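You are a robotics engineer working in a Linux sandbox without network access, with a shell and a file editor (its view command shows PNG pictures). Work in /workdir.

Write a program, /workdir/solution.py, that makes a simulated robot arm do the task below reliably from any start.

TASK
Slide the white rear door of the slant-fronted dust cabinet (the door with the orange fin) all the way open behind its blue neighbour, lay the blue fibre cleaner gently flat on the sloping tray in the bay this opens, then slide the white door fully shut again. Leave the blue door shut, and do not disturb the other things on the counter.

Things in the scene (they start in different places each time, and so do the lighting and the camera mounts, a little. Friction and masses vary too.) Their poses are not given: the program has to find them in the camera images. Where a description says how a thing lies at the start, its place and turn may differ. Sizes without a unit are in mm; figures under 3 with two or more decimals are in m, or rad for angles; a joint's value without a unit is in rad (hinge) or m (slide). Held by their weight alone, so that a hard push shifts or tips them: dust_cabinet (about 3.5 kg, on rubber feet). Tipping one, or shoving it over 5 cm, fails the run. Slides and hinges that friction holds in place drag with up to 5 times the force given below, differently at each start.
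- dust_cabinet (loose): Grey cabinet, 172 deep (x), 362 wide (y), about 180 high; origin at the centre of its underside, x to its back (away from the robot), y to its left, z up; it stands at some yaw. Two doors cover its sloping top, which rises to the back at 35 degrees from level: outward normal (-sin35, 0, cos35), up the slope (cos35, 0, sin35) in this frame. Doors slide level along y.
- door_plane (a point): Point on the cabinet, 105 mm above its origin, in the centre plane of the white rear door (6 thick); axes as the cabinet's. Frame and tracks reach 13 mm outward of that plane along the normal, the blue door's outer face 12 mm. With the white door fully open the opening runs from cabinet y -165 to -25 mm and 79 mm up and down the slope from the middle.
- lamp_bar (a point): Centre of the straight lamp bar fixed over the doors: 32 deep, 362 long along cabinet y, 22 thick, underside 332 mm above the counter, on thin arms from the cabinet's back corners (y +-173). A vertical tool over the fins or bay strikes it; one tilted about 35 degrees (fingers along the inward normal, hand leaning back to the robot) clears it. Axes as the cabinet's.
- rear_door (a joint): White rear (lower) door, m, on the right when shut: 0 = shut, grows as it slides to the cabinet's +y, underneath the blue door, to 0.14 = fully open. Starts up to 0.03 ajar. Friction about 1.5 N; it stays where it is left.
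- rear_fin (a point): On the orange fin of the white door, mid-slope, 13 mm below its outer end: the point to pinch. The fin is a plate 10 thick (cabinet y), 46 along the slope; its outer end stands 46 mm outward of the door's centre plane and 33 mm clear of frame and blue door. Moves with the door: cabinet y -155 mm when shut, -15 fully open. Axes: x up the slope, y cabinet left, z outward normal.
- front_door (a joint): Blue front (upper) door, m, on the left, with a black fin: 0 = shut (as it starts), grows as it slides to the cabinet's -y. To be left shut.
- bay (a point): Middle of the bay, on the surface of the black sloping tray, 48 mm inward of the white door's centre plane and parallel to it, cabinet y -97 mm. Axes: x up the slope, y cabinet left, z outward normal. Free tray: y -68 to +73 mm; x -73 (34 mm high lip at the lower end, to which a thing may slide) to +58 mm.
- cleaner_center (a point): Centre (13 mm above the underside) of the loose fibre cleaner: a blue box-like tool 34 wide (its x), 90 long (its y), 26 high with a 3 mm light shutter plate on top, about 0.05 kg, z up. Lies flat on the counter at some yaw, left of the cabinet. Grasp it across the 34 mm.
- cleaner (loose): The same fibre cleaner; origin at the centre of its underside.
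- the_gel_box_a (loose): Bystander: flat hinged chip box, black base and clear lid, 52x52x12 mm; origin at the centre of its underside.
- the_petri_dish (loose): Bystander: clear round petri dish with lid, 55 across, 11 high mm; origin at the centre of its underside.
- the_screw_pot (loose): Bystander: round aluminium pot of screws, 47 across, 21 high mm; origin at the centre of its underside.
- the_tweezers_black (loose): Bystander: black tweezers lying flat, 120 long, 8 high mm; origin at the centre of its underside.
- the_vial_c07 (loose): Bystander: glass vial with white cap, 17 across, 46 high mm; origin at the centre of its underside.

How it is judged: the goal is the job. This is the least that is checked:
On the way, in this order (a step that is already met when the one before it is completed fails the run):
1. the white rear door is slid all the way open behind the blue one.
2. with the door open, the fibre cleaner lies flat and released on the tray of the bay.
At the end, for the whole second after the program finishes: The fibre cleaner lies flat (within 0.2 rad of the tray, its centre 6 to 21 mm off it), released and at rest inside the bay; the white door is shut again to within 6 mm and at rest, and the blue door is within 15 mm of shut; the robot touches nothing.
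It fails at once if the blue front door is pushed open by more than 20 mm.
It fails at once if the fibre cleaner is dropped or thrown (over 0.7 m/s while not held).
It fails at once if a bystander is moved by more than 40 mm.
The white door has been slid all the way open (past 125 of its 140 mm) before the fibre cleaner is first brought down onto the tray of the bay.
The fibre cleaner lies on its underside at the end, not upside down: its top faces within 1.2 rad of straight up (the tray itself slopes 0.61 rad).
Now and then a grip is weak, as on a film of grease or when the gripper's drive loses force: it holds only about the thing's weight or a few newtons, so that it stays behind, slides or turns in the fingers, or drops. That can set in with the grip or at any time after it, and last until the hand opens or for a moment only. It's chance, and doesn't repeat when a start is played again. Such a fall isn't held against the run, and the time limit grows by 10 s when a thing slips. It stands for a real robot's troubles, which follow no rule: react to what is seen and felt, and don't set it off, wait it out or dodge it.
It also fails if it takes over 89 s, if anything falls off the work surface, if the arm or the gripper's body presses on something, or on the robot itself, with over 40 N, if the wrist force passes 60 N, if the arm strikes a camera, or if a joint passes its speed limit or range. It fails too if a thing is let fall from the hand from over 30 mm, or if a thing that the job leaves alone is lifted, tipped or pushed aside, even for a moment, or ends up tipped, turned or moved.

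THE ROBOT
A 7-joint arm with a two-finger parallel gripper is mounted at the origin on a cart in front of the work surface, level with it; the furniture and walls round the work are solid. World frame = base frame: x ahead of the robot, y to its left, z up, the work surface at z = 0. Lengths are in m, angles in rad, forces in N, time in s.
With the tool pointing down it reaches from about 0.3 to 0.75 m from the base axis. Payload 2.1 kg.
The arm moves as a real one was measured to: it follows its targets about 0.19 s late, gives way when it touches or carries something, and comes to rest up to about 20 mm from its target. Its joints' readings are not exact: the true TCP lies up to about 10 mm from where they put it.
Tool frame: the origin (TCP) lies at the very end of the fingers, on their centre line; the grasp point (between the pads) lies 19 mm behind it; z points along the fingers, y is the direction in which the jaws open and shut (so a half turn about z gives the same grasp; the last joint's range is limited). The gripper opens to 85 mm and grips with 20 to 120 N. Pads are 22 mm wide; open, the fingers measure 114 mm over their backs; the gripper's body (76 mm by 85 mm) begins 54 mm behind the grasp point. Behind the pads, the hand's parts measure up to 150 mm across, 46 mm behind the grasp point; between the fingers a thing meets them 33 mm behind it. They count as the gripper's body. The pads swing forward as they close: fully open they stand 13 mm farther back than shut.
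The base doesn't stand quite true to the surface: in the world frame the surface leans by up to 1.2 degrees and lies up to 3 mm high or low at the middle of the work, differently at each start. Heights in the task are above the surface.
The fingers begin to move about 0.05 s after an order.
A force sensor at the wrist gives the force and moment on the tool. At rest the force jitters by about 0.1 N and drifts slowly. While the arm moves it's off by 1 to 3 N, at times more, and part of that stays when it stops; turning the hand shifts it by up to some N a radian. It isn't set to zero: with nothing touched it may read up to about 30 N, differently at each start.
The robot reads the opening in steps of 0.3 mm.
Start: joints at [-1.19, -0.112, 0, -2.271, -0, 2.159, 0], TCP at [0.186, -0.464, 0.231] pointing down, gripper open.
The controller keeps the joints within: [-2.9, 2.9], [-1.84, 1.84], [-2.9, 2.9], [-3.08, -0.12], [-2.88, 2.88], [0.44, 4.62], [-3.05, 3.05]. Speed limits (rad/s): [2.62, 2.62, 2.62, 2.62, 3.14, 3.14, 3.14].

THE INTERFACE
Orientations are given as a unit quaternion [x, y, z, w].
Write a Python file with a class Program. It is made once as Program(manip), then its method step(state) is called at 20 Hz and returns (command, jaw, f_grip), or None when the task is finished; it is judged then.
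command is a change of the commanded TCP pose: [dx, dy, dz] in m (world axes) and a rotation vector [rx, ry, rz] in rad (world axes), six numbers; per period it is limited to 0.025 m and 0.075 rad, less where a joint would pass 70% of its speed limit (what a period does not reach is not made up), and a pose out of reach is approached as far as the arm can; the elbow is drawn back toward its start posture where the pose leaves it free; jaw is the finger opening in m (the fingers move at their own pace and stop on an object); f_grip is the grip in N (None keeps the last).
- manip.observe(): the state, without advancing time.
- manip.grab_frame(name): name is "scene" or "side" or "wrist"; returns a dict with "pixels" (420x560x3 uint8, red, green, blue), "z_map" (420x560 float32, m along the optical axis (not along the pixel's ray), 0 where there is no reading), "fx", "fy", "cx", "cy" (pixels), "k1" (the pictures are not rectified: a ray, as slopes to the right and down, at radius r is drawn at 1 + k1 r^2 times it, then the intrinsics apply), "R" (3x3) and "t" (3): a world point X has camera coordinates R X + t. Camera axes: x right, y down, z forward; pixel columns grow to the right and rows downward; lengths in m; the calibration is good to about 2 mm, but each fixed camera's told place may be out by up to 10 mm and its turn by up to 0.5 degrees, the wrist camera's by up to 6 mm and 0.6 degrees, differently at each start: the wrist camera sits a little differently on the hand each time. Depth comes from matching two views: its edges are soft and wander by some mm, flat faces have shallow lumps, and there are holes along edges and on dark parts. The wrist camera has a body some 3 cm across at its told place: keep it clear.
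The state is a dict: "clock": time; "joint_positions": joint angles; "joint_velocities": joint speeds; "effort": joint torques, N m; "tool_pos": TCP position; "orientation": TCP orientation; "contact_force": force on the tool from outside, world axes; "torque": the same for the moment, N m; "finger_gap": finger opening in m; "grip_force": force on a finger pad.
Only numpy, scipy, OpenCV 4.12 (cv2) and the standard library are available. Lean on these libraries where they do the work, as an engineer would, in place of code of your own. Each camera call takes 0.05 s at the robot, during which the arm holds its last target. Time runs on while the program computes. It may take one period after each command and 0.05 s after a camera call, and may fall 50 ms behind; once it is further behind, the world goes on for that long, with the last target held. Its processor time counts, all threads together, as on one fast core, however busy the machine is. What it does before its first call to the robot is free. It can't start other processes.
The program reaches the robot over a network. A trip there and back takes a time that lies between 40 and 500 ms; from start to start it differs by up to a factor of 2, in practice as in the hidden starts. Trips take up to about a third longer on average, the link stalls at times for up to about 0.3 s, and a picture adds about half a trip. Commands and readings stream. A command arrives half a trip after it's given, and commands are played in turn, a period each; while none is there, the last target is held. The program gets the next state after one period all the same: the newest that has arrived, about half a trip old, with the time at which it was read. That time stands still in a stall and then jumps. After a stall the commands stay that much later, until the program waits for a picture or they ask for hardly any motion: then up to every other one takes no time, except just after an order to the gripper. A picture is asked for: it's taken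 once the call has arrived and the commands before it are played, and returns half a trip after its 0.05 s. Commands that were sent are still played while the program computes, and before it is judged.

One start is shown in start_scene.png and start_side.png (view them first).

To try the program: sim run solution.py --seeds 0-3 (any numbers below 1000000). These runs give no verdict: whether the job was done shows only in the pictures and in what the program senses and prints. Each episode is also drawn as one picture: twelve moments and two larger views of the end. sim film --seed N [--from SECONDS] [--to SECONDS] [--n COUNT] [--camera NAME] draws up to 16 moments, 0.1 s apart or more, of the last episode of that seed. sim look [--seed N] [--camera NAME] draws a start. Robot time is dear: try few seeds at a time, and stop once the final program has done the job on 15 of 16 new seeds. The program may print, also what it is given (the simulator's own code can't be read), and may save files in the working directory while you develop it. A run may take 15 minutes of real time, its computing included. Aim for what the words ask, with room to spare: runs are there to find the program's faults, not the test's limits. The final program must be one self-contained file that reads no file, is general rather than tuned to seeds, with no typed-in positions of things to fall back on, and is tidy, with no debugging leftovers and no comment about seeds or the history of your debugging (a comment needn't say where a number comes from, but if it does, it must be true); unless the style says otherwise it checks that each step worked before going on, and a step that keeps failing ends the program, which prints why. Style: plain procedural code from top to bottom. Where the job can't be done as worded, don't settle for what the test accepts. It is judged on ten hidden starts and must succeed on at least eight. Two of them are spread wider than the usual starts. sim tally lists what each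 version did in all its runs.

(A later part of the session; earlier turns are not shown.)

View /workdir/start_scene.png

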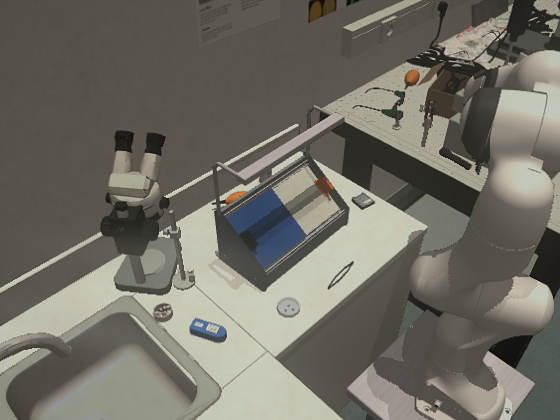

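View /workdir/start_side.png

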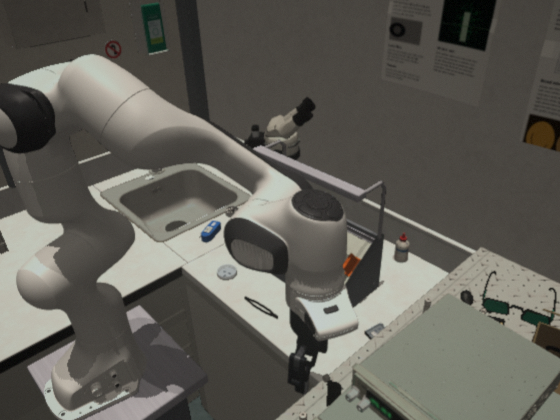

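```bash
cd /workdir; python3 show.py 0627 0 7 4 | cut -c1-170; echo;  python3 show.py 0627 11.5 19 3| cut -c1-170; echo; python3 show.py 0627 20 28 4| cut -c1-170; echo; python3 show.py 0627 45.5 50 2| cut -c1-170;echo; python3 show.py 0627 54 63 4| cut -c1-170
```

```text
0.00 [ 184.8 -461.6  228. ] e [0.  0.  1.4] 0.0 tr [0. 0. 0.] F [0. 0. 0.] 85.5 0 [-1.2 -0.1  0.  -2.3  0.   2.2 -0. ] ['travel:273', 'move:260']
0.84 [ 185.1 -461.5  247.1] e [ 0.3  0.1 20.5] 0.0 tr [ 0.  0. -0.] F [0.1 0.  0.1] 85.5 0 [-1.2 -0.1  0.  -2.3 -0.   2.2  0. ] ['travel:273', 'move:260']
1.06 [ 199.3 -457.2  271.8] e [14.5  4.4 45.2] 1.8 tr [ 0.  0. -0.] F [ 0.  -0.1 -0. ] 84.9 0 [-1.2 -0.1  0.  -2.3 -0.   2.2 -0. ] ['travel:273', 'move:260']
1.26 [ 234.1 -445.   279.6] e [48.7 17.7 47. ] 6.1 tr [-0.1  0.2 -0.1] F [-0.2  0.8 -1.2] 84.9 0 [-1.2 -0.1  0.  -2.3  0.   2.1 -0. ] ['travel:273', 'move:260']
1.47 [ 279.5 -425.6  273. ] e [84.8 36.8 15.5] 10.7 tr [-0.9  0.7  0. ] F [-0.3  0.8 -1. ] 84.9 0 [-1.2 -0.1  0.  -2.2  0.   2.1  0. ] ['travel:273', 'move:260']
1.68 [ 322.9 -401.9  266.4] e [95.4 49.3 -8.2] 12.2 tr [-2.1  1.4  1.2] F [-2.5  0.8  1.1] 84.9 0 [-1.1 -0.2  0.  -2.2 -0.   2.1 -0. ] ['travel:273', 'move:260']
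1.84 [ 363.7 -374.   260. ] e [100.2  57.7 -14.4] 13.3 tr [-2.1  1.5  1.8] F [0.6 0.9 3.2] 84.9 0 [-1.1 -0.2  0.1 -2.2  0.   2.1  0. ] ['travel:273', 'move:260']
2.08 [ 401.8 -342.4  253.6] e [ 89.5  61.5 -16.4] 12.8 tr [-2.5  0.4  1.6] F [ 1.5  0.6 -0.1] 84.9 0 [-1.  -0.2  0.1 -2.2  0.   2.1 -0. ] ['travel:273', 'move:260']
2.27 [ 436.7 -307.3  247.3] e [ 83.9  69.7 -16.5] 13.0 tr [-2.2 -0.7  1. ] F [2.3 0.9 1.4] 84.9 0 [-1.  -0.1  0.2 -2.2  0.   2.2 -0. ] ['travel:273', 'move:260']
2.48 [ 468.1 -269.5  240.8] e [ 76.9  77.3 -16.1] 13.0 tr [-1.6 -1.6  0.4] F [ 0.3 -0.  -0.7] 84.9 0 [-0.9 -0.1  0.2 -2.3  0.   2.2 -0. ] ['travel:273', 'move:260']
2.67 [ 495.2 -235.3  231.3] e [ 69.   78.5 -18.5] 13.2 tr [-0.9 -2.1  0. ] F [1.3 0.4 1.9] 84.9 0 [-0.9 -0.1  0.2 -2.3  0.   2.3 -0. ] ['travel:273', 'move:260']
2.87 [ 518.  -207.   218.4] e [ 62.8  75.  -25.3] 15.6 tr [-0.3 -2.6 -0.1] F [ 0.7  1.5 -0.3] 84.9 0 [-0.8 -0.1  0.3 -2.3  0.   2.3 -0. ] ['travel:273', 'move:260']
3.08 [ 537.7 -181.3  204.9] e [ 50.   65.6 -30.1] 17.6 tr [-0.7 -3.2 -0. ] F [ 0.3 -0.3 -0.8] 84.9 0 [-0.7 -0.1  0.3 -2.3  0.1  2.4 -0. ] ['travel:273', 'move:260']
3.27 [ 553.4 -158.7  193.5] e [ 38.3  58.3 -28.9] 17.0 tr [-0.9 -2.1 -0.3] F [ 1.5  1.3 -0.9] 84.9 0 [-0.7 -0.1  0.3 -2.4  0.1  2.6 -0.1] ['travel:273', 'move:260']
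3.47 [ 565.9 -138.4  183.8] e [ 32.5  53.5 -24.5] 15.3 tr [-1.2 -1.  -0.4] F [-0.1  0.6  0.5] 84.9 0 [-0.6 -0.1  0.3 -2.5  0.1  2.9 -0.1] ['travel:273', 'move:260']
3.67 [ 574.3 -123.9  176. ] e [ 25.8  39.  -18.9] 12.5 tr [-1.  -0.6 -0.3] F [-0.8  1.4 -1.6] 84.9 0 [-0.5 -0.1  0.3 -2.6  0.3  3.1 -0.2] ['travel:273', 'move:260']
3.88 [ 577.8 -117.6  170.6] e [ 25.5  33.4 -17.7] 12.4 tr [-0.2 -1.2  0.3] F [-0.5  1.2 -1. ] 84.9 0 [-0.3 -0.   0.2 -2.6  0.7  3.2 -0.6] ['travel:273', 'move:260']
4.07 [ 577.8 -117.6  166.9] e [ 25.6  34.8 -22.8] 14.0 tr [ 1.  -1.7  0.8] F [0.1 1.3 0.3] 84.9 0 [-0.3 -0.   0.2 -2.5  1.1  3.2 -1. ] ['travel:273', 'move:260']
4.27 [ 577.8 -117.6  163. ] e [ 23.9  38.3 -27.3] 15.8 tr [ 3.7  0.8 -0.6] F [0.  0.1 0.3] 84.9 0 [-0.2  0.   0.2 -2.5  1.5  3.2 -1.4] ['travel:273', 'move:260']
4.47 [ 577.8 -117.6  158.9] e [ 17.9  36.2 -27.3] 16.6 tr [ 6.9  3.9 -3.4] F [ 0.2  0.8 -0.1] 84.9 0 [-0.2  0.   0.1 -2.4  1.5  3.2 -1.5] ['travel:273', 'move:260']
4.65 [ 577.8 -117.6  155.6] e [ 15.5  33.4 -25.5] 16.6 tr [10.   7.  -6.5] F [ 0.8 -0.3  0.7] 84.9 0 [-0.2  0.   0.1 -2.4  1.5  3.1 -1.6] ['travel:273', 'move:260']
4.84 [ 577.8 -117.6  154.2] e [ 13.4  30.4 -21. ] 13.8 tr [13.1 10.2 -9.3] F [0.3 0.9 0.4] 84.9 0 [-0.2  0.   0.1 -2.4  1.5  3.1 -1.7] ['travel:273', 'move:260']
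5.07 [ 577.8 -117.6  154.1] e [ 10.7  27.8 -13.5] 9.8 tr [ 16.1  13.3 -11.4] F [-0.7  0.1  0.3] 84.9 0 [-0.3  0.1  0.1 -2.4  1.6  3.  -1.8] ['travel:273', 'move:260']
5.25 [ 577.8 -117.6  154.1] e [ 8.  25.5 -8.9] 7.8 tr [ 18.4  16.4 -12.7] F [-0.2  1.  -0.9] 84.9 0 [-0.3  0.1  0.1 -2.4  1.6  3.  -1.9] ['travel:273', 'move:260']
5.46 [ 577.8 -117.6  154.1] e [ 4.7 22.7 -5.9] 6.9 tr [ 19.9  19.5 -14. ] F [-0.1  0.3  0.2] 84.9 0 [-0.3  0.1  0.1 -2.4  1.7  3.  -1.9] ['travel:273', 'move:260']
5.67 [ 577.8 -117.6  154.1] e [ 1.8 20.1 -4.4] 6.2 tr [ 20.6  22.6 -15.2] F [-0.2  0.3  0. ] 84.9 0 [-0.3  0.1  0.1 -2.4  1.7  3.  -2. ] ['travel:273', 'move:260']
5.86 [ 577.8 -117.6  154.1] e [-0.2 17.7 -3.2] 5.3 tr [ 20.8  25.8 -16.2] F [-0.   0.3  0.2] 84.9 0 [-0.3  0.1  0.1 -2.4  1.8  2.9 -2. ] ['travel:273', 'move:260']
6.08 [ 577.8 -117.6  154.1] e [-1.4 15.  -1.8] 4.2 tr [ 20.5  28.9 -16.8] F [0.1 0.  0.7] 84.9 0 [-0.3  0.1  0.1 -2.4  1.8  2.9 -2.1] ['travel:273', 'move:260']
6.27 [ 577.8 -117.6  154.1] e [-2.4 12.3 -1. ] 3.2 tr [ 20.   32.  -17.1] F [-0.4  0.7  0.6] 84.9 0 [-0.3  0.1  0.1 -2.4  1.8  2.9 -2.1] ['travel:273', 'move:260']
6.47 [ 577.8 -117.6  154.1] e [-3.7  9.6 -0.6] 2.3 tr [ 19.1  34.8 -17.3] F [ 0.1  0.4 -0.3] 84.9 0 [-0.2  0.1  0.  -2.4  1.8  2.9 -2.1] ['travel:273', 'move:260']
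6.63 [ 577.8 -117.6  154.1] e [-4.6  7.6 -0.6] 1.7 tr [ 18.   36.9 -17.4] F [0.1 0.4 0.2] 84.9 0 [-0.2  0.1  0.  -2.4  1.9  2.9 -2.2] ['travel:273', 'move:260']
6.88 [ 577.8 -117.6  154.1] e [-5.8  4.8 -0.8] 0.9 tr [ 16.6  38.4 -17.6] F [0.2 0.7 0.1] 84.9 0 [-0.2  0.1  0.  -2.4  1.9  2.9 -2.2] ['travel:273', 'move:260']

11.51 [ 604.2 -181.4  125.6] e [  9.3  -0.7 -10.4] 1.1 tr [ 18.9  34.3 -17.4] F [ 0.3 -0.2 -0.6] 39.9 0 [-0.2  0.2 -0.  -2.3  1.8  2.8 -2.1] ['pull_fin:502', 'move:260']
11.66 [ 604.2 -181.4  125.6] e [ 4.9  0.  -3.3] 1.1 tr [ 19.3  34.1 -17.2] F [-0.4 -0.2 -0.1] 39.9 0 [-0.2  0.2 -0.  -2.3  1.8  2.8 -2.1] ['pull_fin:502', 'move:260']
11.81 [ 604.2 -181.4  125.6] e [2.  0.9 0.8] 1.0 tr [ 19.5  34.1 -17.1] F [-0.1  0.7 -0.2] 39.9 0 [-0.2  0.2 -0.  -2.3  1.8  2.8 -2.1] ['pull_fin:504', 'set_jaw:293']
11.96 [ 604.2 -181.4  125.6] e [0.4 1.4 1.3] 0.8 tr [ 19.5  34.1 -17.1] F [0.2 0.2 0.4] 39.9 0 [-0.2  0.3 -0.  -2.2  1.8  2.8 -2.1] ['pull_fin:504', 'set_jaw:293']
12.11 [ 604.2 -181.4  125.6] e [-0.5  1.7  0.5] 0.5 tr [ 19.5  34.1 -17.1] F [ 0.   0.3 -0.2] 36.5 0 [-0.2  0.3 -0.  -2.2  1.8  2.8 -2.1] ['pull_fin:504', 'set_jaw:293']
12.22 [ 604.2 -181.4  125.6] e [-0.8  1.8  0.2] 0.4 tr [ 19.5  34.1 -17.1] F [-0.1  0.5  0.4] 19.2 0 [-0.2  0.3 -0.  -2.2  1.8  2.8 -2.1] ['pull_fin:504', 'set_jaw:293']
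12.41 [ 604.2 -181.4  125.6] e [-1.   1.3  0.1] 0.3 tr [ 19.5  34.1 -17.1] F [-7.4  1.5  5.3] 9.1 49 [-0.2  0.3 -0.  -2.2  1.8  2.8 -2.2] ['pull_fin:504', 'set_jaw:293']
12.56 [ 603.7 -177.9  125.6] e [-1.4  4.9  0.1] 0.3 tr [ 19.3  34.4 -17. ] F [-7.2  1.6  5. ] 9.1 49 [-0.2  0.3 -0.  -2.2  1.8  2.8 -2.2] ['pull_fin:506', 'move:260']
12.68 [ 602.8 -169.5  125.6] e [-2.4 13.3  0.1] 0.3 tr [ 19.1  34.6 -17. ] F [-7.3  1.6  5.1] 9.1 49 [-0.2  0.3 -0.  -2.2  1.8  2.8 -2.2] ['pull_fin:506', 'move:260']
12.86 [ 601.7 -160.6  125.6] e [-3.4 22.2  0.1] 0.3 tr [ 18.9  34.9 -17. ] F [-7.4  1.6  5.3] 9.1 49 [-0.2  0.3 -0.  -2.2  1.8  2.8 -2.2] ['pull_fin:506', 'move:260']
13.01 [ 600.7 -151.7  125.6] e [-4.5 31.   0.1] 0.2 tr [ 18.7  35.2 -17. ] F [-6.8 -1.5  5.7] 9.1 49 [-0.2  0.3 -0.  -2.2  1.9  2.8 -2.2] ['pull_fin:506', 'move:260']
13.15 [ 599.6 -142.7  125.6] e [-5.5 39.6  0. ] 0.4 tr [ 18.5  35.4 -17. ] F [-2.1 -5.1  4. ] 9.1 48 [-0.2  0.3 -0.  -2.2  1.9  2.8 -2.2] ['pull_fin:506', 'move:260']
13.30 [ 598.6 -133.8  125.6] e [-6.5 46.5 -0. ] 0.8 tr [ 18.3  35.7 -17. ] F [-5.5 -5.3  5.6] 9.1 49 [-0.2  0.3 -0.  -2.2  1.9  2.9 -2.2] ['pull_fin:506', 'move:260']
13.46 [ 597.5 -124.8  125.6] e [-6.7 48.5 -0. ] 1.1 tr [ 18.   36.5 -17. ] F [-6.5 -6.8  5.7] 9.1 50 [-0.2  0.2 -0.  -2.2  2.   2.9 -2.2] ['pull_fin:506', 'move:260']
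13.61 [ 596.5 -115.9  125.7] e [-6.5 47.8  0. ] 1.0 tr [ 17.8  37.2 -17. ] F [-6.4 -6.8  5.2] 9.1 50 [-0.2  0.2 -0.  -2.3  2.   2.9 -2.2] ['pull_fin:506', 'move:260']
13.74 [ 595.4 -107.   125.7] e [-6.4 47.7  0. ] 0.9 tr [ 17.5  37.8 -17. ] F [-5.8 -6.3  5.7] 9.1 50 [-0.2  0.2 -0.  -2.3  2.   2.9 -2.3] ['pull_fin:506', 'move:260']
13.91 [594.4 -98.  125.7] e [-6.1 45.7  0.1] 0.7 tr [ 17.4  38.  -17. ] F [-6.2 -6.1  4.9] 9.1 50 [-0.2  0.2 -0.  -2.3  2.   2.9 -2.3] ['pull_fin:506', 'move:260']
14.04 [593.3 -89.1 125.7] e [-6.1 46.2  0.1] 0.6 tr [ 17.2  38.3 -17. ] F [-6.2 -6.4  5.8] 9.1 49 [-0.1  0.2 -0.  -2.3  2.1  2.9 -2.3] ['pull_fin:506', 'move:260']
14.20 [592.2 -80.1 125.7] e [-5.9 45.3  0.1] 0.4 tr [ 17.1  38.5 -17. ] F [-5.8 -6.   6.2] 9.1 49 [-0.1  0.2 -0.1 -2.3  2.1  2.9 -2.3] ['pull_fin:506', 'move:260']
14.36 [591.2 -71.2 125.7] e [-5.7 44.5  0.1] 0.3 tr [ 17.   38.5 -16.9] F [-6.9 -6.   5.4] 9.1 49 [-0.1  0.2 -0.1 -2.3  2.1  2.9 -2.3] ['pull_fin:506', 'move:260']
14.49 [590.3 -63.8 125.7] e [-5.6 43.9  0.2] 0.3 tr [ 16.9  38.6 -16.9] F [-6.4 -5.   4.3] 9.1 49 [-0.1  0.2 -0.1 -2.3  2.1  2.9 -2.3] ['pull_fin:506', 'move:260']
14.66 [590.1 -61.5 125.7] e [-4.6 36.1  0.2] 0.2 tr [ 16.8  38.7 -16.9] F [-5.7 -5.9  5.1] 9.1 49 [-0.   0.2 -0.1 -2.3  2.2  2.9 -2.3] ['pull_fin:506', 'move:260']
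14.78 [590.1 -61.5 125.7] e [-3.7 29.2  0.2] 0.2 tr [ 16.7  38.7 -16.8] F [-5.4 -5.8  4.4] 9.1 49 [-0.   0.2 -0.1 -2.3  2.2  2.9 -2.3] ['pull_fin:506', 'move:260']
14.93 [590.1 -61.5 125.7] e [-2.6 20.7  0.2] 0.2 tr [ 16.6  38.9 -16.8] F [-6.5 -5.5  4.7] 9.1 49 [ 0.   0.2 -0.1 -2.3  2.2  2.9 -2.4] ['pull_fin:506', 'move:260']
15.10 [590.1 -61.5 125.7] e [-2.1 16.5  0.2] 0.2 tr [ 16.5  39.9 -16.8] F [-5.6 -5.8  4.5] 9.1 48 [ 0.   0.2 -0.1 -2.3  2.2  2.9 -2.4] ['pull_fin:506', 'move:260']
15.25 [590.1 -61.5 125.7] e [-2.  16.4  0.1] 0.2 tr [ 16.2  42.  -16.8] F [-2.2 -5.3  0.4] 9.1 48 [ 0.   0.2 -0.1 -2.3  2.2  2.9 -2.4] ['pull_fin:506', 'move:260']
15.41 [590.1 -61.5 125.7] e [-1.9 15.6  0.1] 0.3 tr [ 15.8  44.4 -16.7] F [-1.9 -5.3  0.7] 9.1 48 [ 0.1  0.2 -0.1 -2.3  2.2  2.9 -2.4] ['pull_fin:506', 'move:260']
15.53 [590.1 -61.5 125.7] e [-1.8 14.8  0.1] 0.3 tr [ 15.5  46.7 -16.7] F [-2.8 -5.2  1.2] 9.1 48 [ 0.1  0.2 -0.1 -2.3  2.2  2.9 -2.4] ['pull_fin:506', 'move:260']
15.70 [590.1 -61.5 125.7] e [-1.7 13.3  0.2] 0.2 tr [ 15.2  49.1 -16.7] F [-5.4 -6.   3.7] 9.1 48 [ 0.1  0.2 -0.2 -2.3  2.2  2.9 -2.4] ['pull_fin:506', 'move:260']
15.86 [590.1 -61.5 125.7] e [-1.5 11.9  0.2] 0.2 tr [ 14.9  51.4 -16.6] F [-5.9 -5.6  4.3] 9.1 49 [ 0.1  0.2 -0.2 -2.3  2.2  2.9 -2.4] ['pull_fin:506', 'move:260']
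16.00 [590.1 -61.5 125.7] e [-1.3 10.1  0.2] 0.2 tr [ 14.6  53.5 -16.6] F [-5.4 -6.1  4.6] 9.1 49 [ 0.1  0.2 -0.2 -2.3  2.3  2.9 -2.4] ['pull_fin:506', 'move:260']
16.14 [590.  -60.8 125.7] e [-1.1  8.6  0.2] 0.2 tr [ 14.4  54.7 -16.6] F [-5.8 -5.8  4.4] 9.1 49 [ 0.1  0.2 -0.2 -2.3  2.3  2.9 -2.4] ['pull_fin:509', 'push:281']
16.29 [589.7 -58.5 125.7] e [-1.1  8.5  0.2] 0.1 tr [ 14.4  54.7 -16.6] F [-5.3 -5.2  4.9] 9.1 49 [ 0.1  0.2 -0.2 -2.3  2.3  2.9 -2.4] ['pull_fin:509', 'push:281']
16.45 [589.4 -56.3 125.7] e [-1.   8.4  0.2] 0.1 tr [ 14.4  54.7 -16.6] F [-5.3 -5.4  4.6] 9.1 49 [ 0.2  0.2 -0.2 -2.3  2.3  2.9 -2.4] ['pull_fin:509', 'push:281']
16.59 [589.2 -54.1 125.7] e [-1.1  8.9  0.2] 0.1 tr [ 14.4  54.7 -16.6] F [-5.7 -5.4  4.7] 9.1 49 [ 0.2  0.2 -0.2 -2.3  2.3  2.9 -2.4] ['pull_fin:509', 'push:281']
16.76 [588.9 -51.8 125.7] e [-1.1  8.8  0.2] 0.1 tr [ 14.4  54.7 -16.6] F [-5.8 -5.5  5.1] 9.1 49 [ 0.2  0.2 -0.2 -2.3  2.3  2.9 -2.4] ['pull_fin:509', 'push:281']
16.91 [588.7 -49.6 125.7] e [-1.   8.7  0.2] 0.1 tr [ 14.4  54.7 -16.6] F [-5.5 -5.8  4.8] 9.1 49 [ 0.2  0.2 -0.2 -2.3  2.3  2.9 -2.4] ['pull_fin:509', 'push:281']
17.06 [588.4 -47.4 125.7] e [-1.   8.7  0.2] 0.1 tr [ 14.4  54.7 -16.6] F [-5.9 -5.8  5. ] 9.1 49 [ 0.2  0.2 -0.3 -2.3  2.3  2.9 -2.4] ['pull_fin:509', 'push:281']
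17.18 [588.1 -45.1 125.7] e [-1.1 10.8  0.1] 0.1 tr [ 14.4  54.7 -16.6] F [ 0.5 -7.3 -0.8] 9.1 47 [ 0.2  0.2 -0.3 -2.3  2.3  2.9 -2.4] ['pull_fin:509', 'push:281']
17.35 [587.9 -42.9 125.7] e [-1.3 13.   0.1] 0.3 tr [ 14.4  54.7 -16.6] F [ 4.1 -8.7 -2.5] 9.1 47 [ 0.2  0.2 -0.3 -2.3  2.3  2.9 -2.4] ['pull_fin:509', 'push:281']
17.48 [588.4 -47.4 125.7] e [-0.8  8.5  0.1] 0.4 tr [ 14.4  54.7 -16.6] F [ 4.2 -9.4 -2.2] 9.1 47 [ 0.2  0.2 -0.3 -2.3  2.3  2.9 -2.4] ['pull_fin:510', 'hold:240']
17.62 [589.4 -55.8 125.7] e [0.2 0.  0.1] 0.5 tr [ 14.4  54.7 -16.6] F [  4.1 -10.2  -2.2] 9.1 47 [ 0.3  0.2 -0.3 -2.3  2.3  2.9 -2.4] ['pull_fin:512', 'hold:240']
17.80 [589.4 -55.8 125.7] e [0.2 0.1 0.1] 0.6 tr [ 14.4  54.7 -16.6] F [ 3.5 -9.  -2.1] 9.1 47 [ 0.3  0.2 -0.3 -2.3  2.3  2.9 -2.4] ['pull_fin:513', 'set_jaw:293']
17.95 [589.4 -55.8 125.7] e [0.2 0.2 0.1] 0.6 tr [ 14.4  54.7 -16.6] F [ 2.8 -7.1 -1.8] 9.1 48 [ 0.3  0.2 -0.3 -2.3  2.3  2.9 -2.4] ['pull_fin:513', 'set_jaw:293']
18.09 [589.4 -55.8 125.7] e [0.2 0.3 0.1] 0.6 tr [ 14.4  54.7 -16.6] F [ 0.6 -5.5 -1. ] 9.1 48 [ 0.3  0.2 -0.3 -2.3  2.3  2.9 -2.4] ['pull_fin:513', 'set_jaw:293']
18.23 [589.4 -55.8 125.7] e [-1.1 -5.5 -0.1] 0.6 tr [ 14.4  54.7 -16.6] F [-0.5  0.3  0.8] 26.0 0 [ 0.3  0.2 -0.3 -2.3  2.3  2.9 -2.4] ['pull_fin:513', 'set_jaw:293']
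18.38 [589.4 -55.8 125.7] e [ -1.8 -14.4  -0.1] 1.0 tr [ 14.4  54.7 -16.6] F [0.1 0.9 0.5] 39.9 0 [ 0.3  0.2 -0.3 -2.3  2.3  2.9 -2.4] ['pull_fin:513', 'set_jaw:293']
18.54 [586.  -54.2 130.4] e [ -5.2 -12.3   4.4] 1.0 tr [ 14.1  52.4 -16.6] F [-0.5  0.4  0.6] 39.9 0 [ 0.3  0.2 -0.3 -2.3  2.3  2.9 -2.4] ['travel:273', 'move:260']
18.71 [578.  -50.5 141.3] e [-13.2  -8.5  15.2] 1.0 tr [ 13.7  50.  -16.7] F [-0.2  0.2 -0. ] 39.9 0 [ 0.3  0.2 -0.3 -2.3  2.3  2.9 -2.4] ['travel:273', 'move:260']
18.83 [569.7 -46.5 152.7] e [-21.6  -4.7  26.5] 1.0 tr [ 13.1  47.7 -16.4] F [-0.4  0.7  0.1] 39.9 0 [ 0.3  0.2 -0.3 -2.3  2.3  2.9 -2.4] ['travel:273', 'move:260']

20.05 [ 555.8 -113.1  170.4] e [-10.  -60.3  14.5] 0.4 tr [  7.2  38.  -15. ] F [-0.9  1.7 -0.1] 39.9 0 [ 0.3  0.1 -0.3 -2.4  2.2  3.  -2.3] ['travel:273', 'move:260']
20.25 [ 555.6 -114.9  170.7] e [ -6.  -31.4  11.1] 1.3 tr [  6.8  38.4 -13.5] F [0.7 1.7 0.3] 39.9 0 [ 0.2  0.  -0.3 -2.4  2.1  3.  -2.2] ['travel:273', 'move:260']
20.94 [ 555.7 -115.4  170.1] e [ 2.6  2.6 -0.1] 0.6 tr [  6.8  38.7 -12.7] F [-0.2  0.4 -0.1] 39.9 0 [ 0.1 -0.  -0.3 -2.5  1.9  3.  -2.1] ['travel:273', 'move:260']
21.14 [ 556.2 -118.2  166.6] e [ 3.2 -0.5 -3.5] 3.0 tr [  7.5  39.5 -12.5] F [-0.1  0.3  0.1] 40.5 0 [ 0.1 -0.  -0.3 -2.5  1.9  3.  -2.1] ['travel:273', 'move:260']
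21.35 [ 557.1 -122.9  160.7] e [ 4.2 -5.5 -9.3] 7.9 tr [  8.2  40.1 -12.5] F [-0.1  0.3  0.3] 69.9 0 [ 0.1 -0.  -0.3 -2.5  1.9  3.  -2.1] ['travel:273', 'move:260']
21.54 [ 557.9 -127.5  155. ] e [  6.1 -12.8 -13.7] 10.8 tr [  9.1  39.9 -12.6] F [-0.   0.6  0.1] 84.9 0 [ 0.1 -0.  -0.3 -2.5  2.   3.  -2.1] ['travel:273', 'move:260']
21.74 [ 557.5 -131.7  149.4] e [  9.4 -17.  -17. ] 10.9 tr [ 10.9  38.7 -13. ] F [-0.6 -0.2  0.8] 84.9 0 [ 0.1  0.  -0.2 -2.4  2.2  3.  -2.2] ['travel:273', 'move:260']
21.94 [ 551.4 -135.4  141.9] e [  3.  -17.6 -21.3] 9.8 tr [ 13.3  36.9 -14.1] F [-0.1  0.3 -0.1] 84.9 0 [ 0.1  0.  -0.2 -2.4  2.4  3.  -2.4] ['travel:273', 'move:260']
22.12 [ 541.9 -138.   134.2] e [ -8.3 -16.6 -23.9] 9.9 tr [ 15.5  35.  -15.3] F [ 0.5  1.4 -0.8] 84.9 0 [ 0.1  0.1 -0.2 -2.4  2.6  3.  -2.5] ['travel:273', 'move:260']
22.34 [ 535.1 -139.4  129.2] e [-12.6  -6.2 -20.5] 9.1 tr [ 17.5  34.4 -16.2] F [-0.6 -0.3  0.9] 84.9 0 [ 0.1  0.1 -0.3 -2.3  2.7  3.1 -2.6] ['travel:273', 'move:260']
< truncated lines 95-126 >
...6
45.79 [ 637.2 -138.5   81.5] e [ 10.2  -0.6 -12. ] 0.3 tr [-15.7  46.6 -40.3] F [ 0.1  0.4 -0.4] 33.1 45 [-0.9  0.5  0.4 -2.3 -0.9  3.5  0. ] ['lay_cleaner:643', 'move:26
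45.89 [ 637.2 -138.5   81.5] e [ 7.3 -1.1 -8. ] 0.4 tr [-15.5  46.4 -40.3] F [-0.6 -0.  -0.5] 33.1 45 [-0.9  0.6  0.4 -2.3 -0.8  3.5 -0. ] ['lay_cleaner:643', 'move:260']
45.96 [ 637.2 -138.5   81.5] e [ 5.5 -1.2 -5.4] 0.4 tr [-15.3  46.1 -40.2] F [ 0.3  0.6 -0.3] 33.1 45 [-0.9  0.6  0.4 -2.3 -0.8  3.5 -0. ] ['lay_cleaner:643', 'move:260']
46.10 [ 637.2 -138.5   81.5] e [ 3.1 -0.6 -1.1] 0.4 tr [-15.1  46.  -40.1] F [ 0.3  1.5 -0.9] 33.1 45 [-0.9  0.6  0.4 -2.3 -0.8  3.5 -0.1] ['lay_cleaner:643', 'move:260']
46.20 [ 637.9 -138.4   80.5] e [ 2.8  0.4 -0.5] 0.4 tr [-15.1  46.  -40.1] F [-0.2  0.4 -0.6] 33.1 45 [-0.9  0.6  0.4 -2.3 -0.8  3.5 -0.1] ['lay_cleaner:646', 'push:281']
46.30 [ 638.5 -138.3   79.5] e [ 2.6  0.7 -1.1] 0.4 tr [-15.1  46.  -40.1] F [-0.5  0.5 -0.3] 33.1 45 [-0.9  0.6  0.4 -2.3 -0.8  3.5 -0.1] ['lay_cleaner:646', 'push:281']
46.39 [ 639.2 -138.2   78.5] e [ 2.2  0.4 -2.5] 0.4 tr [-15.1  46.  -40.1] F [-0.7  1.  -0.4] 33.1 45 [-0.9  0.6  0.4 -2.3 -0.8  3.5 -0.1] ['lay_cleaner:646', 'push:281']
46.50 [ 639.9 -138.1   77.6] e [ 1.4 -0.2 -4.1] 0.4 tr [-15.1  46.  -40.1] F [-0.8  1.   0.5] 33.1 45 [-0.9  0.6  0.4 -2.3 -0.7  3.5 -0.1] ['lay_cleaner:646', 'push:281']
46.60 [ 640.6 -138.1   76.6] e [ 1.1 -0.4 -5.2] 0.4 tr [-15.1  46.  -40.1] F [-0.5  0.4 -0.1] 33.1 45 [-0.9  0.6  0.4 -2.3 -0.7  3.5 -0.1] ['lay_cleaner:646', 'push:281']
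46.70 [ 641.2 -138.    75.6] e [ 1.  -0.3 -5.6] 0.4 tr [-15.1  46.  -40.1] F [-0.1  0.2 -0.4] 33.1 45 [-0.9  0.6  0.4 -2.3 -0.7  3.5 -0.1] ['lay_cleaner:646', 'push:281']
46.78 [ 641.9 -137.9   74.6] e [ 1.3 -0.2 -5.8] 0.4 tr [-15.1  46.  -40.1] F [-0.  -0.  -0.3] 33.1 45 [-0.9  0.6  0.4 -2.3 -0.7  3.5 -0.2] ['lay_cleaner:646', 'push:281']
46.90 [ 642.6 -137.8   73.6] e [ 1.5 -0.2 -5.4] 0.4 tr [-15.1  46.  -40.1] F [-0.1  0.7 -0.5] 33.1 45 [-0.9  0.6  0.5 -2.3 -0.7  3.5 -0.2] ['lay_cleaner:646', 'push:281']
46.98 [ 643.3 -137.7   72.6] e [ 1.9 -0.2 -5.5] 0.4 tr [-15.1  46.  -40.1] F [-0.5  0.6  0.4] 33.1 45 [-0.9  0.6  0.5 -2.3 -0.7  3.5 -0.2] ['lay_cleaner:646', 'push:281']
47.09 [ 643.9 -137.6   71.6] e [ 2.1 -0.4 -5.3] 0.4 tr [-15.1  46.  -40.1] F [ 0.2  0.6 -0.1] 33.1 45 [-0.9  0.6  0.5 -2.3 -0.7  3.5 -0.2] ['lay_cleaner:646', 'push:281']
47.20 [ 644.6 -137.5   70.6] e [ 2.3 -0.6 -5.2] 0.4 tr [-15.1  46.  -40.1] F [-0.6  0.5 -0.1] 33.1 45 [-0.9  0.6  0.5 -2.3 -0.7  3.5 -0.2] ['lay_cleaner:646', 'push:281']
47.28 [ 645.3 -137.4   69.6] e [ 2.5 -0.6 -5.4] 0.4 tr [-15.1  46.  -40.1] F [-1.6  0.5  0.8] 33.1 46 [-0.9  0.6  0.5 -2.3 -0.7  3.5 -0.2] ['lay_cleaner:646', 'push:281']
47.39 [ 643.3 -137.7   72.6] e [ 0.1 -0.6 -2.6] 0.5 tr [-15.1  46.  -40.1] F [-4.9  0.6  2.6] 33.1 46 [-0.9  0.6  0.5 -2.3 -0.6  3.5 -0.2] ['lay_cleaner:649', 'set_jaw:29
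47.49 [ 643.3 -137.7   72.6] e [-0.  -0.5 -2.6] 0.6 tr [-15.1  46.  -40.1] F [-7.7  1.2  4.8] 33.1 46 [-0.9  0.6  0.5 -2.3 -0.6  3.5 -0.2] ['lay_cleaner:649', 'set_jaw:29
47.58 [ 643.3 -137.7   72.6] e [-0.1 -0.5 -2.6] 0.6 tr [-15.1  46.  -40.1] F [-8.3  1.   5.2] 33.1 47 [-0.9  0.6  0.5 -2.3 -0.6  3.5 -0.2] ['lay_cleaner:649', 'set_jaw:29
47.70 [ 643.3 -137.7   72.6] e [-0.9 -0.4 -2.3] 0.6 tr [-15.1  46.  -40.1] F [-0.3  0.5  0. ] 43.9 0 [-0.9  0.6  0.5 -2.3 -0.6  3.5 -0.3] ['lay_cleaner:649', 'set_jaw:293
47.78 [ 643.3 -137.7   72.6] e [-1.5 -3.  -1.8] 0.6 tr [-15.1  46.  -40.1] F [-0.2  2.5  0.7] 53.8 0 [-0.9  0.6  0.5 -2.3 -0.6  3.5 -0.3] ['lay_cleaner:649', 'set_jaw:293
47.90 [ 642.8 -137.8   73.4] e [-2.8 -3.8 -1. ] 0.6 tr [-15.3  45.7 -40.2] F [-0.   0.8  0.4] 54.1 0 [-0.9  0.6  0.5 -2.3 -0.6  3.5 -0.3] ['travel:273', 'move:260']
48.00 [ 640.2 -138.1   77.1] e [-5.6 -3.6  2.7] 0.6 tr [-15.6  45.3 -40.4] F [-0.7  1.9  1. ] 54.1 0 [-0.9  0.6  0.5 -2.3 -0.6  3.5 -0.3] ['travel:273', 'move:260']
48.09 [ 635.7 -138.7   83.7] e [-10.4  -4.3   9.2] 0.7 tr [-16.   44.9 -40.6] F [-0.5  1.7  0.8] 54.1 0 [-0.9  0.6  0.5 -2.3 -0.6  3.5 -0.3] ['travel:273', 'move:260']
48.17 [ 630.6 -139.4   91.1] e [-15.8  -5.   16.6] 0.7 tr [-16.4  44.4 -40.9] F [-0.5  2.1  0.4] 54.1 0 [-0.9  0.6  0.5 -2.3 -0.6  3.5 -0.3] ['travel:273', 'move:260']
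48.30 [ 625.6 -140.    98.6] e [-21.3  -5.8  23.7] 0.7 tr [-16.8  44.  -41.2] F [-0.4  2.1 -0.1] 54.1 0 [-0.9  0.6  0.5 -2.3 -0.6  3.5 -0.3] ['travel:273', 'move:260']
48.40 [ 620.5 -140.7  106. ] e [-26.7  -6.3  29.5] 0.7 tr [-17.3  43.6 -41.6] F [-0.1  2.8 -0.1] 54.1 0 [-0.9  0.6  0.5 -2.3 -0.6  3.5 -0.3] ['travel:273', 'move:260']
48.50 [ 615.4 -141.3  113.4] e [-31.6  -6.6  33.8] 0.9 tr [-18.   43.1 -42.1] F [-0.3  2.5  0.2] 54.1 0 [-1.   0.6  0.6 -2.3 -0.6  3.5 -0.3] ['travel:273', 'move:260']
48.60 [ 610.4 -142.   120.8] e [-35.   -6.   36.8] 1.3 tr [-18.9  42.8 -42.6] F [ 0.2  0.4 -0.1] 54.1 0 [-1.   0.6  0.6 -2.3 -0.6  3.5 -0.3] ['travel:273', 'move:260']
48.70 [ 605.3 -142.7  128.2] e [-36.9  -2.4  38. ] 1.6 tr [-19.9  42.8 -43.3] F [ 0.1 -0.2 -0.6] 54.1 0 [-1.   0.6  0.6 -2.3 -0.6  3.5 -0.3] ['travel:273', 'move:260']
48.78 [ 600.3 -143.3  135.6] e [-38.4   0.3  39.2] 1.7 tr [-20.8  43.3 -44. ] F [ 1.2  0.  -0.4] 54.1 0 [-1.1  0.6  0.6 -2.3 -0.6  3.5 -0.3] ['travel:273', 'move:260']
48.88 [ 595.2 -144.   143.1] e [-38.4   2.4  38.7] 1.6 tr [-21.8  44.1 -44.8] F [ 0.2 -0.   0.8] 54.1 0 [-1.1  0.6  0.7 -2.4 -0.6  3.5 -0.3] ['travel:273', 'move:260']
48.98 [ 590.9 -144.5  149.4] e [-37.    3.4  37.3] 1.4 tr [-22.8  45.1 -45.7] F [-0.2  0.8 -0.5] 54.1 0 [-1.2  0.6  0.7 -2.4 -0.6  3.5 -0.3] ['travel:273', 'move:260']
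49.10 [ 588.6 -144.8  152.7] e [-32.2   3.8  32. ] 1.2 tr [-23.9  46.  -46.1] F [ 0.2 -0.6  0.7] 54.1 0 [-1.2  0.5  0.8 -2.4 -0.6  3.5 -0.3] ['travel:273', 'move:260']
49.19 [ 588.3 -144.9  153.2] e [-26.9   3.8  25.8] 1.1 tr [-24.9  46.8 -46.5] F [ 0.4 -0.3 -0.4] 54.1 0 [-1.3  0.5  0.8 -2.4 -0.6  3.5 -0.3] ['travel:273', 'move:260']
49.30 [ 588.3 -144.9  153.2] e [-20.2   3.4  17.9] 1.1 tr [-25.7  47.5 -46.9] F [ 0.8 -0.2  0.7] 54.1 0 [-1.3  0.5  0.8 -2.4 -0.7  3.4 -0.3] ['travel:273', 'move:260']
49.38 [ 588.3 -144.9  153.2] e [-15.6   3.3  12.8] 1.0 tr [-26.5  48.1 -47.1] F [-0.3  0.3 -0.5] 54.1 0 [-1.4  0.5  0.9 -2.5 -0.7  3.4 -0.3] ['travel:273', 'move:260']
49.50 [ 587.1 -143.6  154.1] e [-9.8  4.8  7.8] 1.1 tr [-26.9  48.7 -47.5] F [-0.1  0.7  0.9] 54.1 0 [-1.4  0.5  0.9 -2.5 -0.7  3.4 -0.3] ['travel:273', 'move:260']
49.60 [ 583.6 -139.9  156.5] e [-9.2  8.2  8.8] 2.0 tr [-27.   49.3 -47.6] F [-1.3  0.9  0.3] 54.1 0 [-1.4  0.5  1.  -2.5 -0.7  3.4 -0.3] ['travel:273', 'move:260']
49.69 [ 577.6 -133.5  160.6] e [-12.7  13.1  13.2] 3.8 tr [-26.9  49.6 -47.5] F [-0.  -0.3 -0. ] 54.1 0 [-1.5  0.5  1.  -2.5 -0.7  3.4 -0.3] ['travel:273', 'move:260']
49.80 [ 571.2 -126.6  165. ] e [-17.3  17.6  18.3] 5.6 tr [-26.8  49.6 -47.1] F [0.2 0.3 0.1] 64.5 0 [-1.5  0.5  1.  -2.5 -0.7  3.4 -0.3] ['travel:273', 'move:260']
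49.88 [ 565.2 -120.2  169.2] e [-22.3  22.3  22.7] 7.2 tr [-26.7  49.4 -46.3] F [-0.1  0.2  0.3] 75.0 0 [-1.5  0.5  1.  -2.5 -0.7  3.4 -0.3] ['travel:273', 'move:260']
49.99 [ 561.  -115.6  172.2] e [-24.4  23.5  25.3] 7.7 tr [-26.4  48.8 -45.3] F [-0.   0.4 -0.2] 84.9 0 [-1.5  0.5  1.  -2.5 -0.7  3.4 -0.3] ['travel:273', 'move:260']

54.04 [591.1 -55.  124.9] e [ 1.1  2.1 -2.1] 0.7 tr [-14.7  49.6 -38.4] F [-0.4  0.6  0.3] 39.9 0 [-0.8  0.3  0.6 -2.6 -0.3  3.6 -0.2] ['pull_fin:502', 'move:260']
54.25 [591.1 -55.  124.9] e [ 0.3  1.2 -1.1] 0.5 tr [-14.7  49.6 -38.4] F [-0.7  1.   0.3] 39.9 0 [-0.8  0.3  0.6 -2.6 -0.3  3.6 -0.2] ['pull_fin:504', 'set_jaw:293']
54.44 [591.1 -55.  124.9] e [-0.1  0.5 -0.4] 0.2 tr [-14.7  49.6 -38.4] F [-0.2  0.4  0.2] 30.6 0 [-0.8  0.3  0.6 -2.6 -0.3  3.6 -0.2] ['pull_fin:504', 'set_jaw:293']
54.63 [591.1 -55.  124.9] e [-0.1 -0.7 -0.2] 0.3 tr [-14.7  49.6 -38.4] F [-5.5  1.5  3.2] 9.3 43 [-0.8  0.3  0.5 -2.6 -0.3  3.6 -0.1] ['pull_fin:504', 'set_jaw:293']
54.82 [592.  -60.9 125.1] e [ 0.9 -6.7 -0. ] 0.9 tr [-14.7  49.4 -38.4] F [-4.1  1.2  3.6] 9.3 43 [-0.8  0.3  0.5 -2.6 -0.3  3.6 -0.1] ['pull_fin:506', 'move:260']
55.02 [594.  -72.8 125.4] e [  2.9 -18.6   0.3] 1.0 tr [-14.7  49.2 -38.5] F [-3.3  1.2  4.2] 9.3 43 [-0.8  0.3  0.5 -2.6 -0.4  3.6 -0.1] ['pull_fin:506', 'move:260']
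55.24 [596.  -84.6 125.7] e [  4.9 -30.3   0.5] 0.9 tr [-14.7  49.  -38.5] F [-1.4  3.7  0.2] 9.3 45 [-0.8  0.3  0.5 -2.6 -0.4  3.6 -0.1] ['pull_fin:506', 'move:260']
55.45 [597.9 -96.4 126. ] e [  6.8 -41.7   0.8] 1.2 tr [-14.8  48.8 -38.6] F [-2.5  6.  -0.2] 9.3 48 [-0.8  0.3  0.5 -2.6 -0.4  3.6 -0.1] ['pull_fin:506', 'move:260']
55.63 [ 599.9 -108.3  126.4] e [  7.8 -45.4   1.2] 1.3 tr [-14.7  48.6 -38.7] F [-3.   6.3  0.1] 9.3 50 [-0.8  0.3  0.5 -2.6 -0.5  3.6 -0.1] ['pull_fin:506', 'move:260']
55.85 [ 601.9 -120.1  126.7] e [  7.9 -41.8   1.7] 1.0 tr [-14.5  48.6 -38.6] F [-3.   5.   1.5] 9.3 50 [-0.8  0.4  0.5 -2.6 -0.5  3.6 -0. ] ['pull_fin:506', 'move:260']
56.04 [ 603.8 -131.9  127. ] e [  8.3 -41.    2.2] 0.6 tr [-14.2  48.7 -38.4] F [-4.   6.4  1.7] 9.3 50 [-0.9  0.4  0.5 -2.5 -0.6  3.6 -0. ] ['pull_fin:506', 'move:260']
56.23 [ 605.8 -143.8  127.4] e [  9.  -42.1   2.6] 0.3 tr [-13.7  48.7 -38.1] F [-3.2  4.8  1.4] 9.3 50 [-0.9  0.4  0.5 -2.5 -0.6  3.6 -0. ] ['pull_fin:506', 'move:260']
56.43 [ 607.7 -155.6  127.7] e [  9.6 -42.7   3.1] 0.2 tr [-13.1  48.7 -37.6] F [-4.4  4.5  1.1] 9.3 50 [-1.   0.4  0.5 -2.5 -0.6  3.6 -0. ] ['pull_fin:506', 'move:260']
56.62 [ 609.7 -167.4  128. ] e [ 10.2 -43.5   3.6] 0.3 tr [-12.4  49.  -37. ] F [-5.3  4.5  0.3] 9.3 50 [-1.   0.4  0.6 -2.5 -0.7  3.5 -0. ] ['pull_fin:506', 'move:260']
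56.84 [ 611.5 -178.4  128.4] e [ 10.4 -41.5   4.1] 0.5 tr [-11.6  49.2 -36.3] F [-6.1  5.9  1. ] 9.3 50 [-1.1  0.4  0.6 -2.5 -0.7  3.5 -0. ] ['pull_fin:506', 'move:260']
57.03 [ 612.1 -181.6  128.4] e [  9.6 -33.6   4.4] 0.7 tr [-10.6  49.3 -35.5] F [-6.6  4.9  0.5] 9.3 48 [-1.1  0.4  0.6 -2.4 -0.7  3.5 -0. ] ['pull_fin:506', 'move:260']
57.23 [ 612.1 -181.6  128.4] e [  8.2 -22.5   4.6] 1.1 tr [ -9.5  49.6 -34.5] F [-7.9  6.4 -1.6] 9.3 44 [-1.2  0.5  0.7 -2.4 -0.8  3.5 -0. ] ['pull_fin:506', 'move:260']
57.43 [ 612.1 -181.6  128.4] e [  7.2 -14.8   4.7] 1.1 tr [ -8.3  49.3 -33.4] F [-8.3  4.9  0.3] 9.3 44 [-1.2  0.5  0.7 -2.4 -0.8  3.4 -0. ] ['pull_fin:506', 'move:260']
57.64 [ 612.1 -181.6  128.4] e [  7.  -14.    4.7] 0.8 tr [ -6.6  46.9 -32.2] F [-8.5  4.6 -0.2] 9.3 47 [-1.2  0.5  0.7 -2.4 -0.8  3.4 -0. ] ['pull_fin:506', 'move:260']
57.83 [ 612.1 -181.6  128.4] e [  6.9 -13.2   4.7] 0.7 tr [ -4.8  43.8 -31. ] F [-10.9   4.7   0.4] 9.3 49 [-1.3  0.5  0.7 -2.4 -0.8  3.4 -0.1] ['pull_fin:506', 'move:260
58.04 [ 612.1 -181.6  128.4] e [  6.6 -11.3   4.7] 0.7 tr [ -3.1  40.7 -29.8] F [-11.2   4.8  -0.2] 9.3 50 [-1.3  0.5  0.8 -2.4 -0.7  3.4 -0.1] ['pull_fin:506', 'move:260
58.25 [ 612.1 -181.6  128.4] e [ 6.3 -9.2  4.7] 0.7 tr [ -1.4  38.1 -28.6] F [-11.    4.8  -0.9] 9.3 50 [-1.3  0.5  0.8 -2.4 -0.7  3.4 -0.1] ['pull_fin:506', 'move:260']
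58.45 [ 612.1 -181.6  128.4] e [ 4.6 -7.2  4.7] 0.7 tr [  0.   36.  -27.3] F [-9.5  4.5 -1.8] 9.3 49 [-1.3  0.5  0.8 -2.4 -0.7  3.4 -0.1] ['pull_fin:506', 'move:260']
58.65 [ 612.2 -182.3  128.5] e [ 2.6 -6.   4.8] 0.6 tr [  0.7  34.8 -26.4] F [-9.1  4.1 -1.6] 9.3 47 [-1.3  0.5  0.8 -2.4 -0.7  3.4 -0.2] ['pull_fin:509', 'push:281']
58.84 [ 612.7 -185.3  128.6] e [ 2.  -6.8  4.8] 0.6 tr [  0.7  34.8 -26.4] F [-8.6  4.6 -3. ] 9.3 47 [-1.3  0.6  0.8 -2.4 -0.7  3.4 -0.2] ['pull_fin:509', 'push:281']
59.04 [ 613.2 -188.3  128.6] e [ 1.7 -8.1  4.9] 0.6 tr [  0.7  34.8 -26.4] F [-9.1  4.5 -3. ] 9.3 46 [-1.3  0.6  0.8 -2.4 -0.7  3.4 -0.2] ['pull_fin:509', 'push:281']
59.15 [ 613.6 -191.2  128.7] e [  1.9 -10.    5. ] 0.7 tr [  0.7  34.8 -26.4] F [-8.6  4.8 -3. ] 9.3 46 [-1.3  0.6  0.8 -2.4 -0.6  3.4 -0.2] ['pull_fin:509', 'push:281']
59.45 [ 614.1 -194.2  128.8] e [ 1.5 -8.7  5.2] 0.7 tr [  0.7  34.8 -26.4] F [-8.7  4.4 -3. ] 9.3 46 [-1.4  0.6  0.8 -2.4 -0.6  3.4 -0.2] ['pull_fin:509', 'push:281']
59.65 [ 614.6 -197.1  128.9] e [ 1.5 -9.2  5.3] 0.7 tr [  0.7  34.8 -26.4] F [-8.6  5.  -3. ] 9.3 46 [-1.4  0.6  0.9 -2.4 -0.6  3.4 -0.3] ['pull_fin:509', 'push:281']
59.83 [ 615.1 -200.1  129. ] e [ 1.5 -9.8  5.4] 0.7 tr [  0.7  34.8 -26.4] F [-8.8  4.8 -3.5] 9.3 46 [-1.4  0.6  0.9 -2.4 -0.6  3.4 -0.3] ['pull_fin:509', 'push:281']
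60.04 [ 615.6 -203.   129. ] e [ 1.2 -9.6  5.5] 0.7 tr [  0.7  34.8 -26.4] F [-8.9  4.4 -3.2] 9.3 46 [-1.4  0.6  0.9 -2.4 -0.6  3.4 -0.3] ['pull_fin:509', 'push:281']
60.24 [ 616.1 -206.   129.1] e [  0.9 -11.    5.6] 0.8 tr [  0.7  34.8 -26.4] F [-8.8  5.3 -3.1] 9.3 46 [-1.4  0.6  0.9 -2.4 -0.6  3.4 -0.3] ['pull_fin:509', 'push:281']
60.43 [ 616.6 -209.   129.2] e [  0.2 -13.5   5.7] 0.9 tr [  0.7  34.8 -26.4] F [-8.2  6.  -3.8] 9.3 45 [-1.4  0.6  0.9 -2.4 -0.6  3.3 -0.3] ['pull_fin:509', 'push:281']
60.64 [ 617.1 -211.9  129.3] e [ -0.4 -16.    5.9] 1.1 tr [  0.7  34.8 -26.4] F [-7.8  7.  -3.4] 9.3 45 [-1.4  0.6  0.9 -2.4 -0.5  3.3 -0.4] ['pull_fin:509', 'push:281']
60.82 [ 617.6 -214.9  129.4] e [ -0.9 -18.5   6. ] 1.3 tr [  0.7  34.8 -26.4] F [-7.9  7.3 -3.6] 9.3 44 [-1.4  0.6  0.9 -2.4 -0.5  3.3 -0.4] ['pull_fin:509', 'push:281']
61.03 [ 617.8 -216.1  129.4] e [ -1.9 -19.    6.1] 1.5 tr [  0.7  34.8 -26.4] F [-7.3  8.7 -3.9] 9.3 44 [-1.4  0.6  0.9 -2.4 -0.5  3.3 -0.4] ['pull_fin:509', 'push:281']
61.24 [ 617.  -211.7  129.3] e [ -3.8 -13.8   6. ] 1.7 tr [  0.7  34.8 -26.4] F [-7.2  9.1 -3.9] 9.3 44 [-1.4  0.6  0.9 -2.4 -0.5  3.3 -0.4] ['pull_fin:510', 'hold:240']
61.44 [ 615.  -199.2  128.9] e [-6.9 -0.6  5.7] 1.8 tr [  0.7  34.8 -26.4] F [-6.8  9.  -3.8] 9.3 43 [-1.4  0.6  0.9 -2.4 -0.5  3.3 -0.4] ['pull_fin:512', 'hold:240']
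61.65 [ 615.  -199.2  128.9] e [-7.4 -0.3  5.6] 1.8 tr [  0.7  34.8 -26.4] F [-7.3  8.9 -4.2] 9.3 43 [-1.4  0.6  0.9 -2.4 -0.5  3.3 -0.5] ['pull_fin:513', 'set_jaw:293']
61.85 [ 615.  -199.2  128.9] e [-7.6 -0.5  5.8] 1.8 tr [  0.7  34.8 -26.4] F [-9.8  5.4 -0.2] 9.3 43 [-1.4  0.6  0.9 -2.4 -0.4  3.3 -0.5] ['pull_fin:513', 'set_jaw:293']
62.03 [ 615.  -199.2  128.9] e [-14.7   6.9  -4. ] 1.7 tr [  0.7  34.8 -26.4] F [0.6 0.4 1.2] 32.5 0 [-1.4  0.6  0.9 -2.3 -0.4  3.3 -0.5] ['pull_fin:513', 'set_jaw:293']
62.25 [ 614.5 -199.6  129.7] e [-18.9  10.6  -7.7] 2.1 tr [ -0.1  35.5 -27. ] F [-0.1  0.4  0.4] 39.9 0 [-1.4  0.6  0.9 -2.3 -0.4  3.3 -0.5] ['travel:273', 'move:260']
62.45 [ 607.8 -205.   140.8] e [-25.8   5.4   3.1] 2.1 tr [ -3.2  38.4 -29.2] F [-0.1  0.7 -0.1] 39.9 0 [-1.4  0.6  1.  -2.3 -0.4  3.3 -0.5] ['travel:273', 'move:260']
62.64 [ 598.4 -212.6  156.3] e [-35.5  -2.1  18.4] 2.1 tr [ -6.3  41.1 -31.1] F [-0.2  0.4 -0. ] 39.9 0 [-1.4  0.6  1.  -2.3 -0.4  3.3 -0.5] ['travel:273', 'move:260']
62.83 [ 594.2 -215.9  163.1] e [-40.9  -6.1  21.4] 2.3 tr [ -9.5  43.6 -33.3] F [ 0.1  1.3 -1.2] 39.9 0 [-1.4  0.6  1.  -2.3 -0.4  3.3 -0.5] ['travel:273', 'move:260']
```

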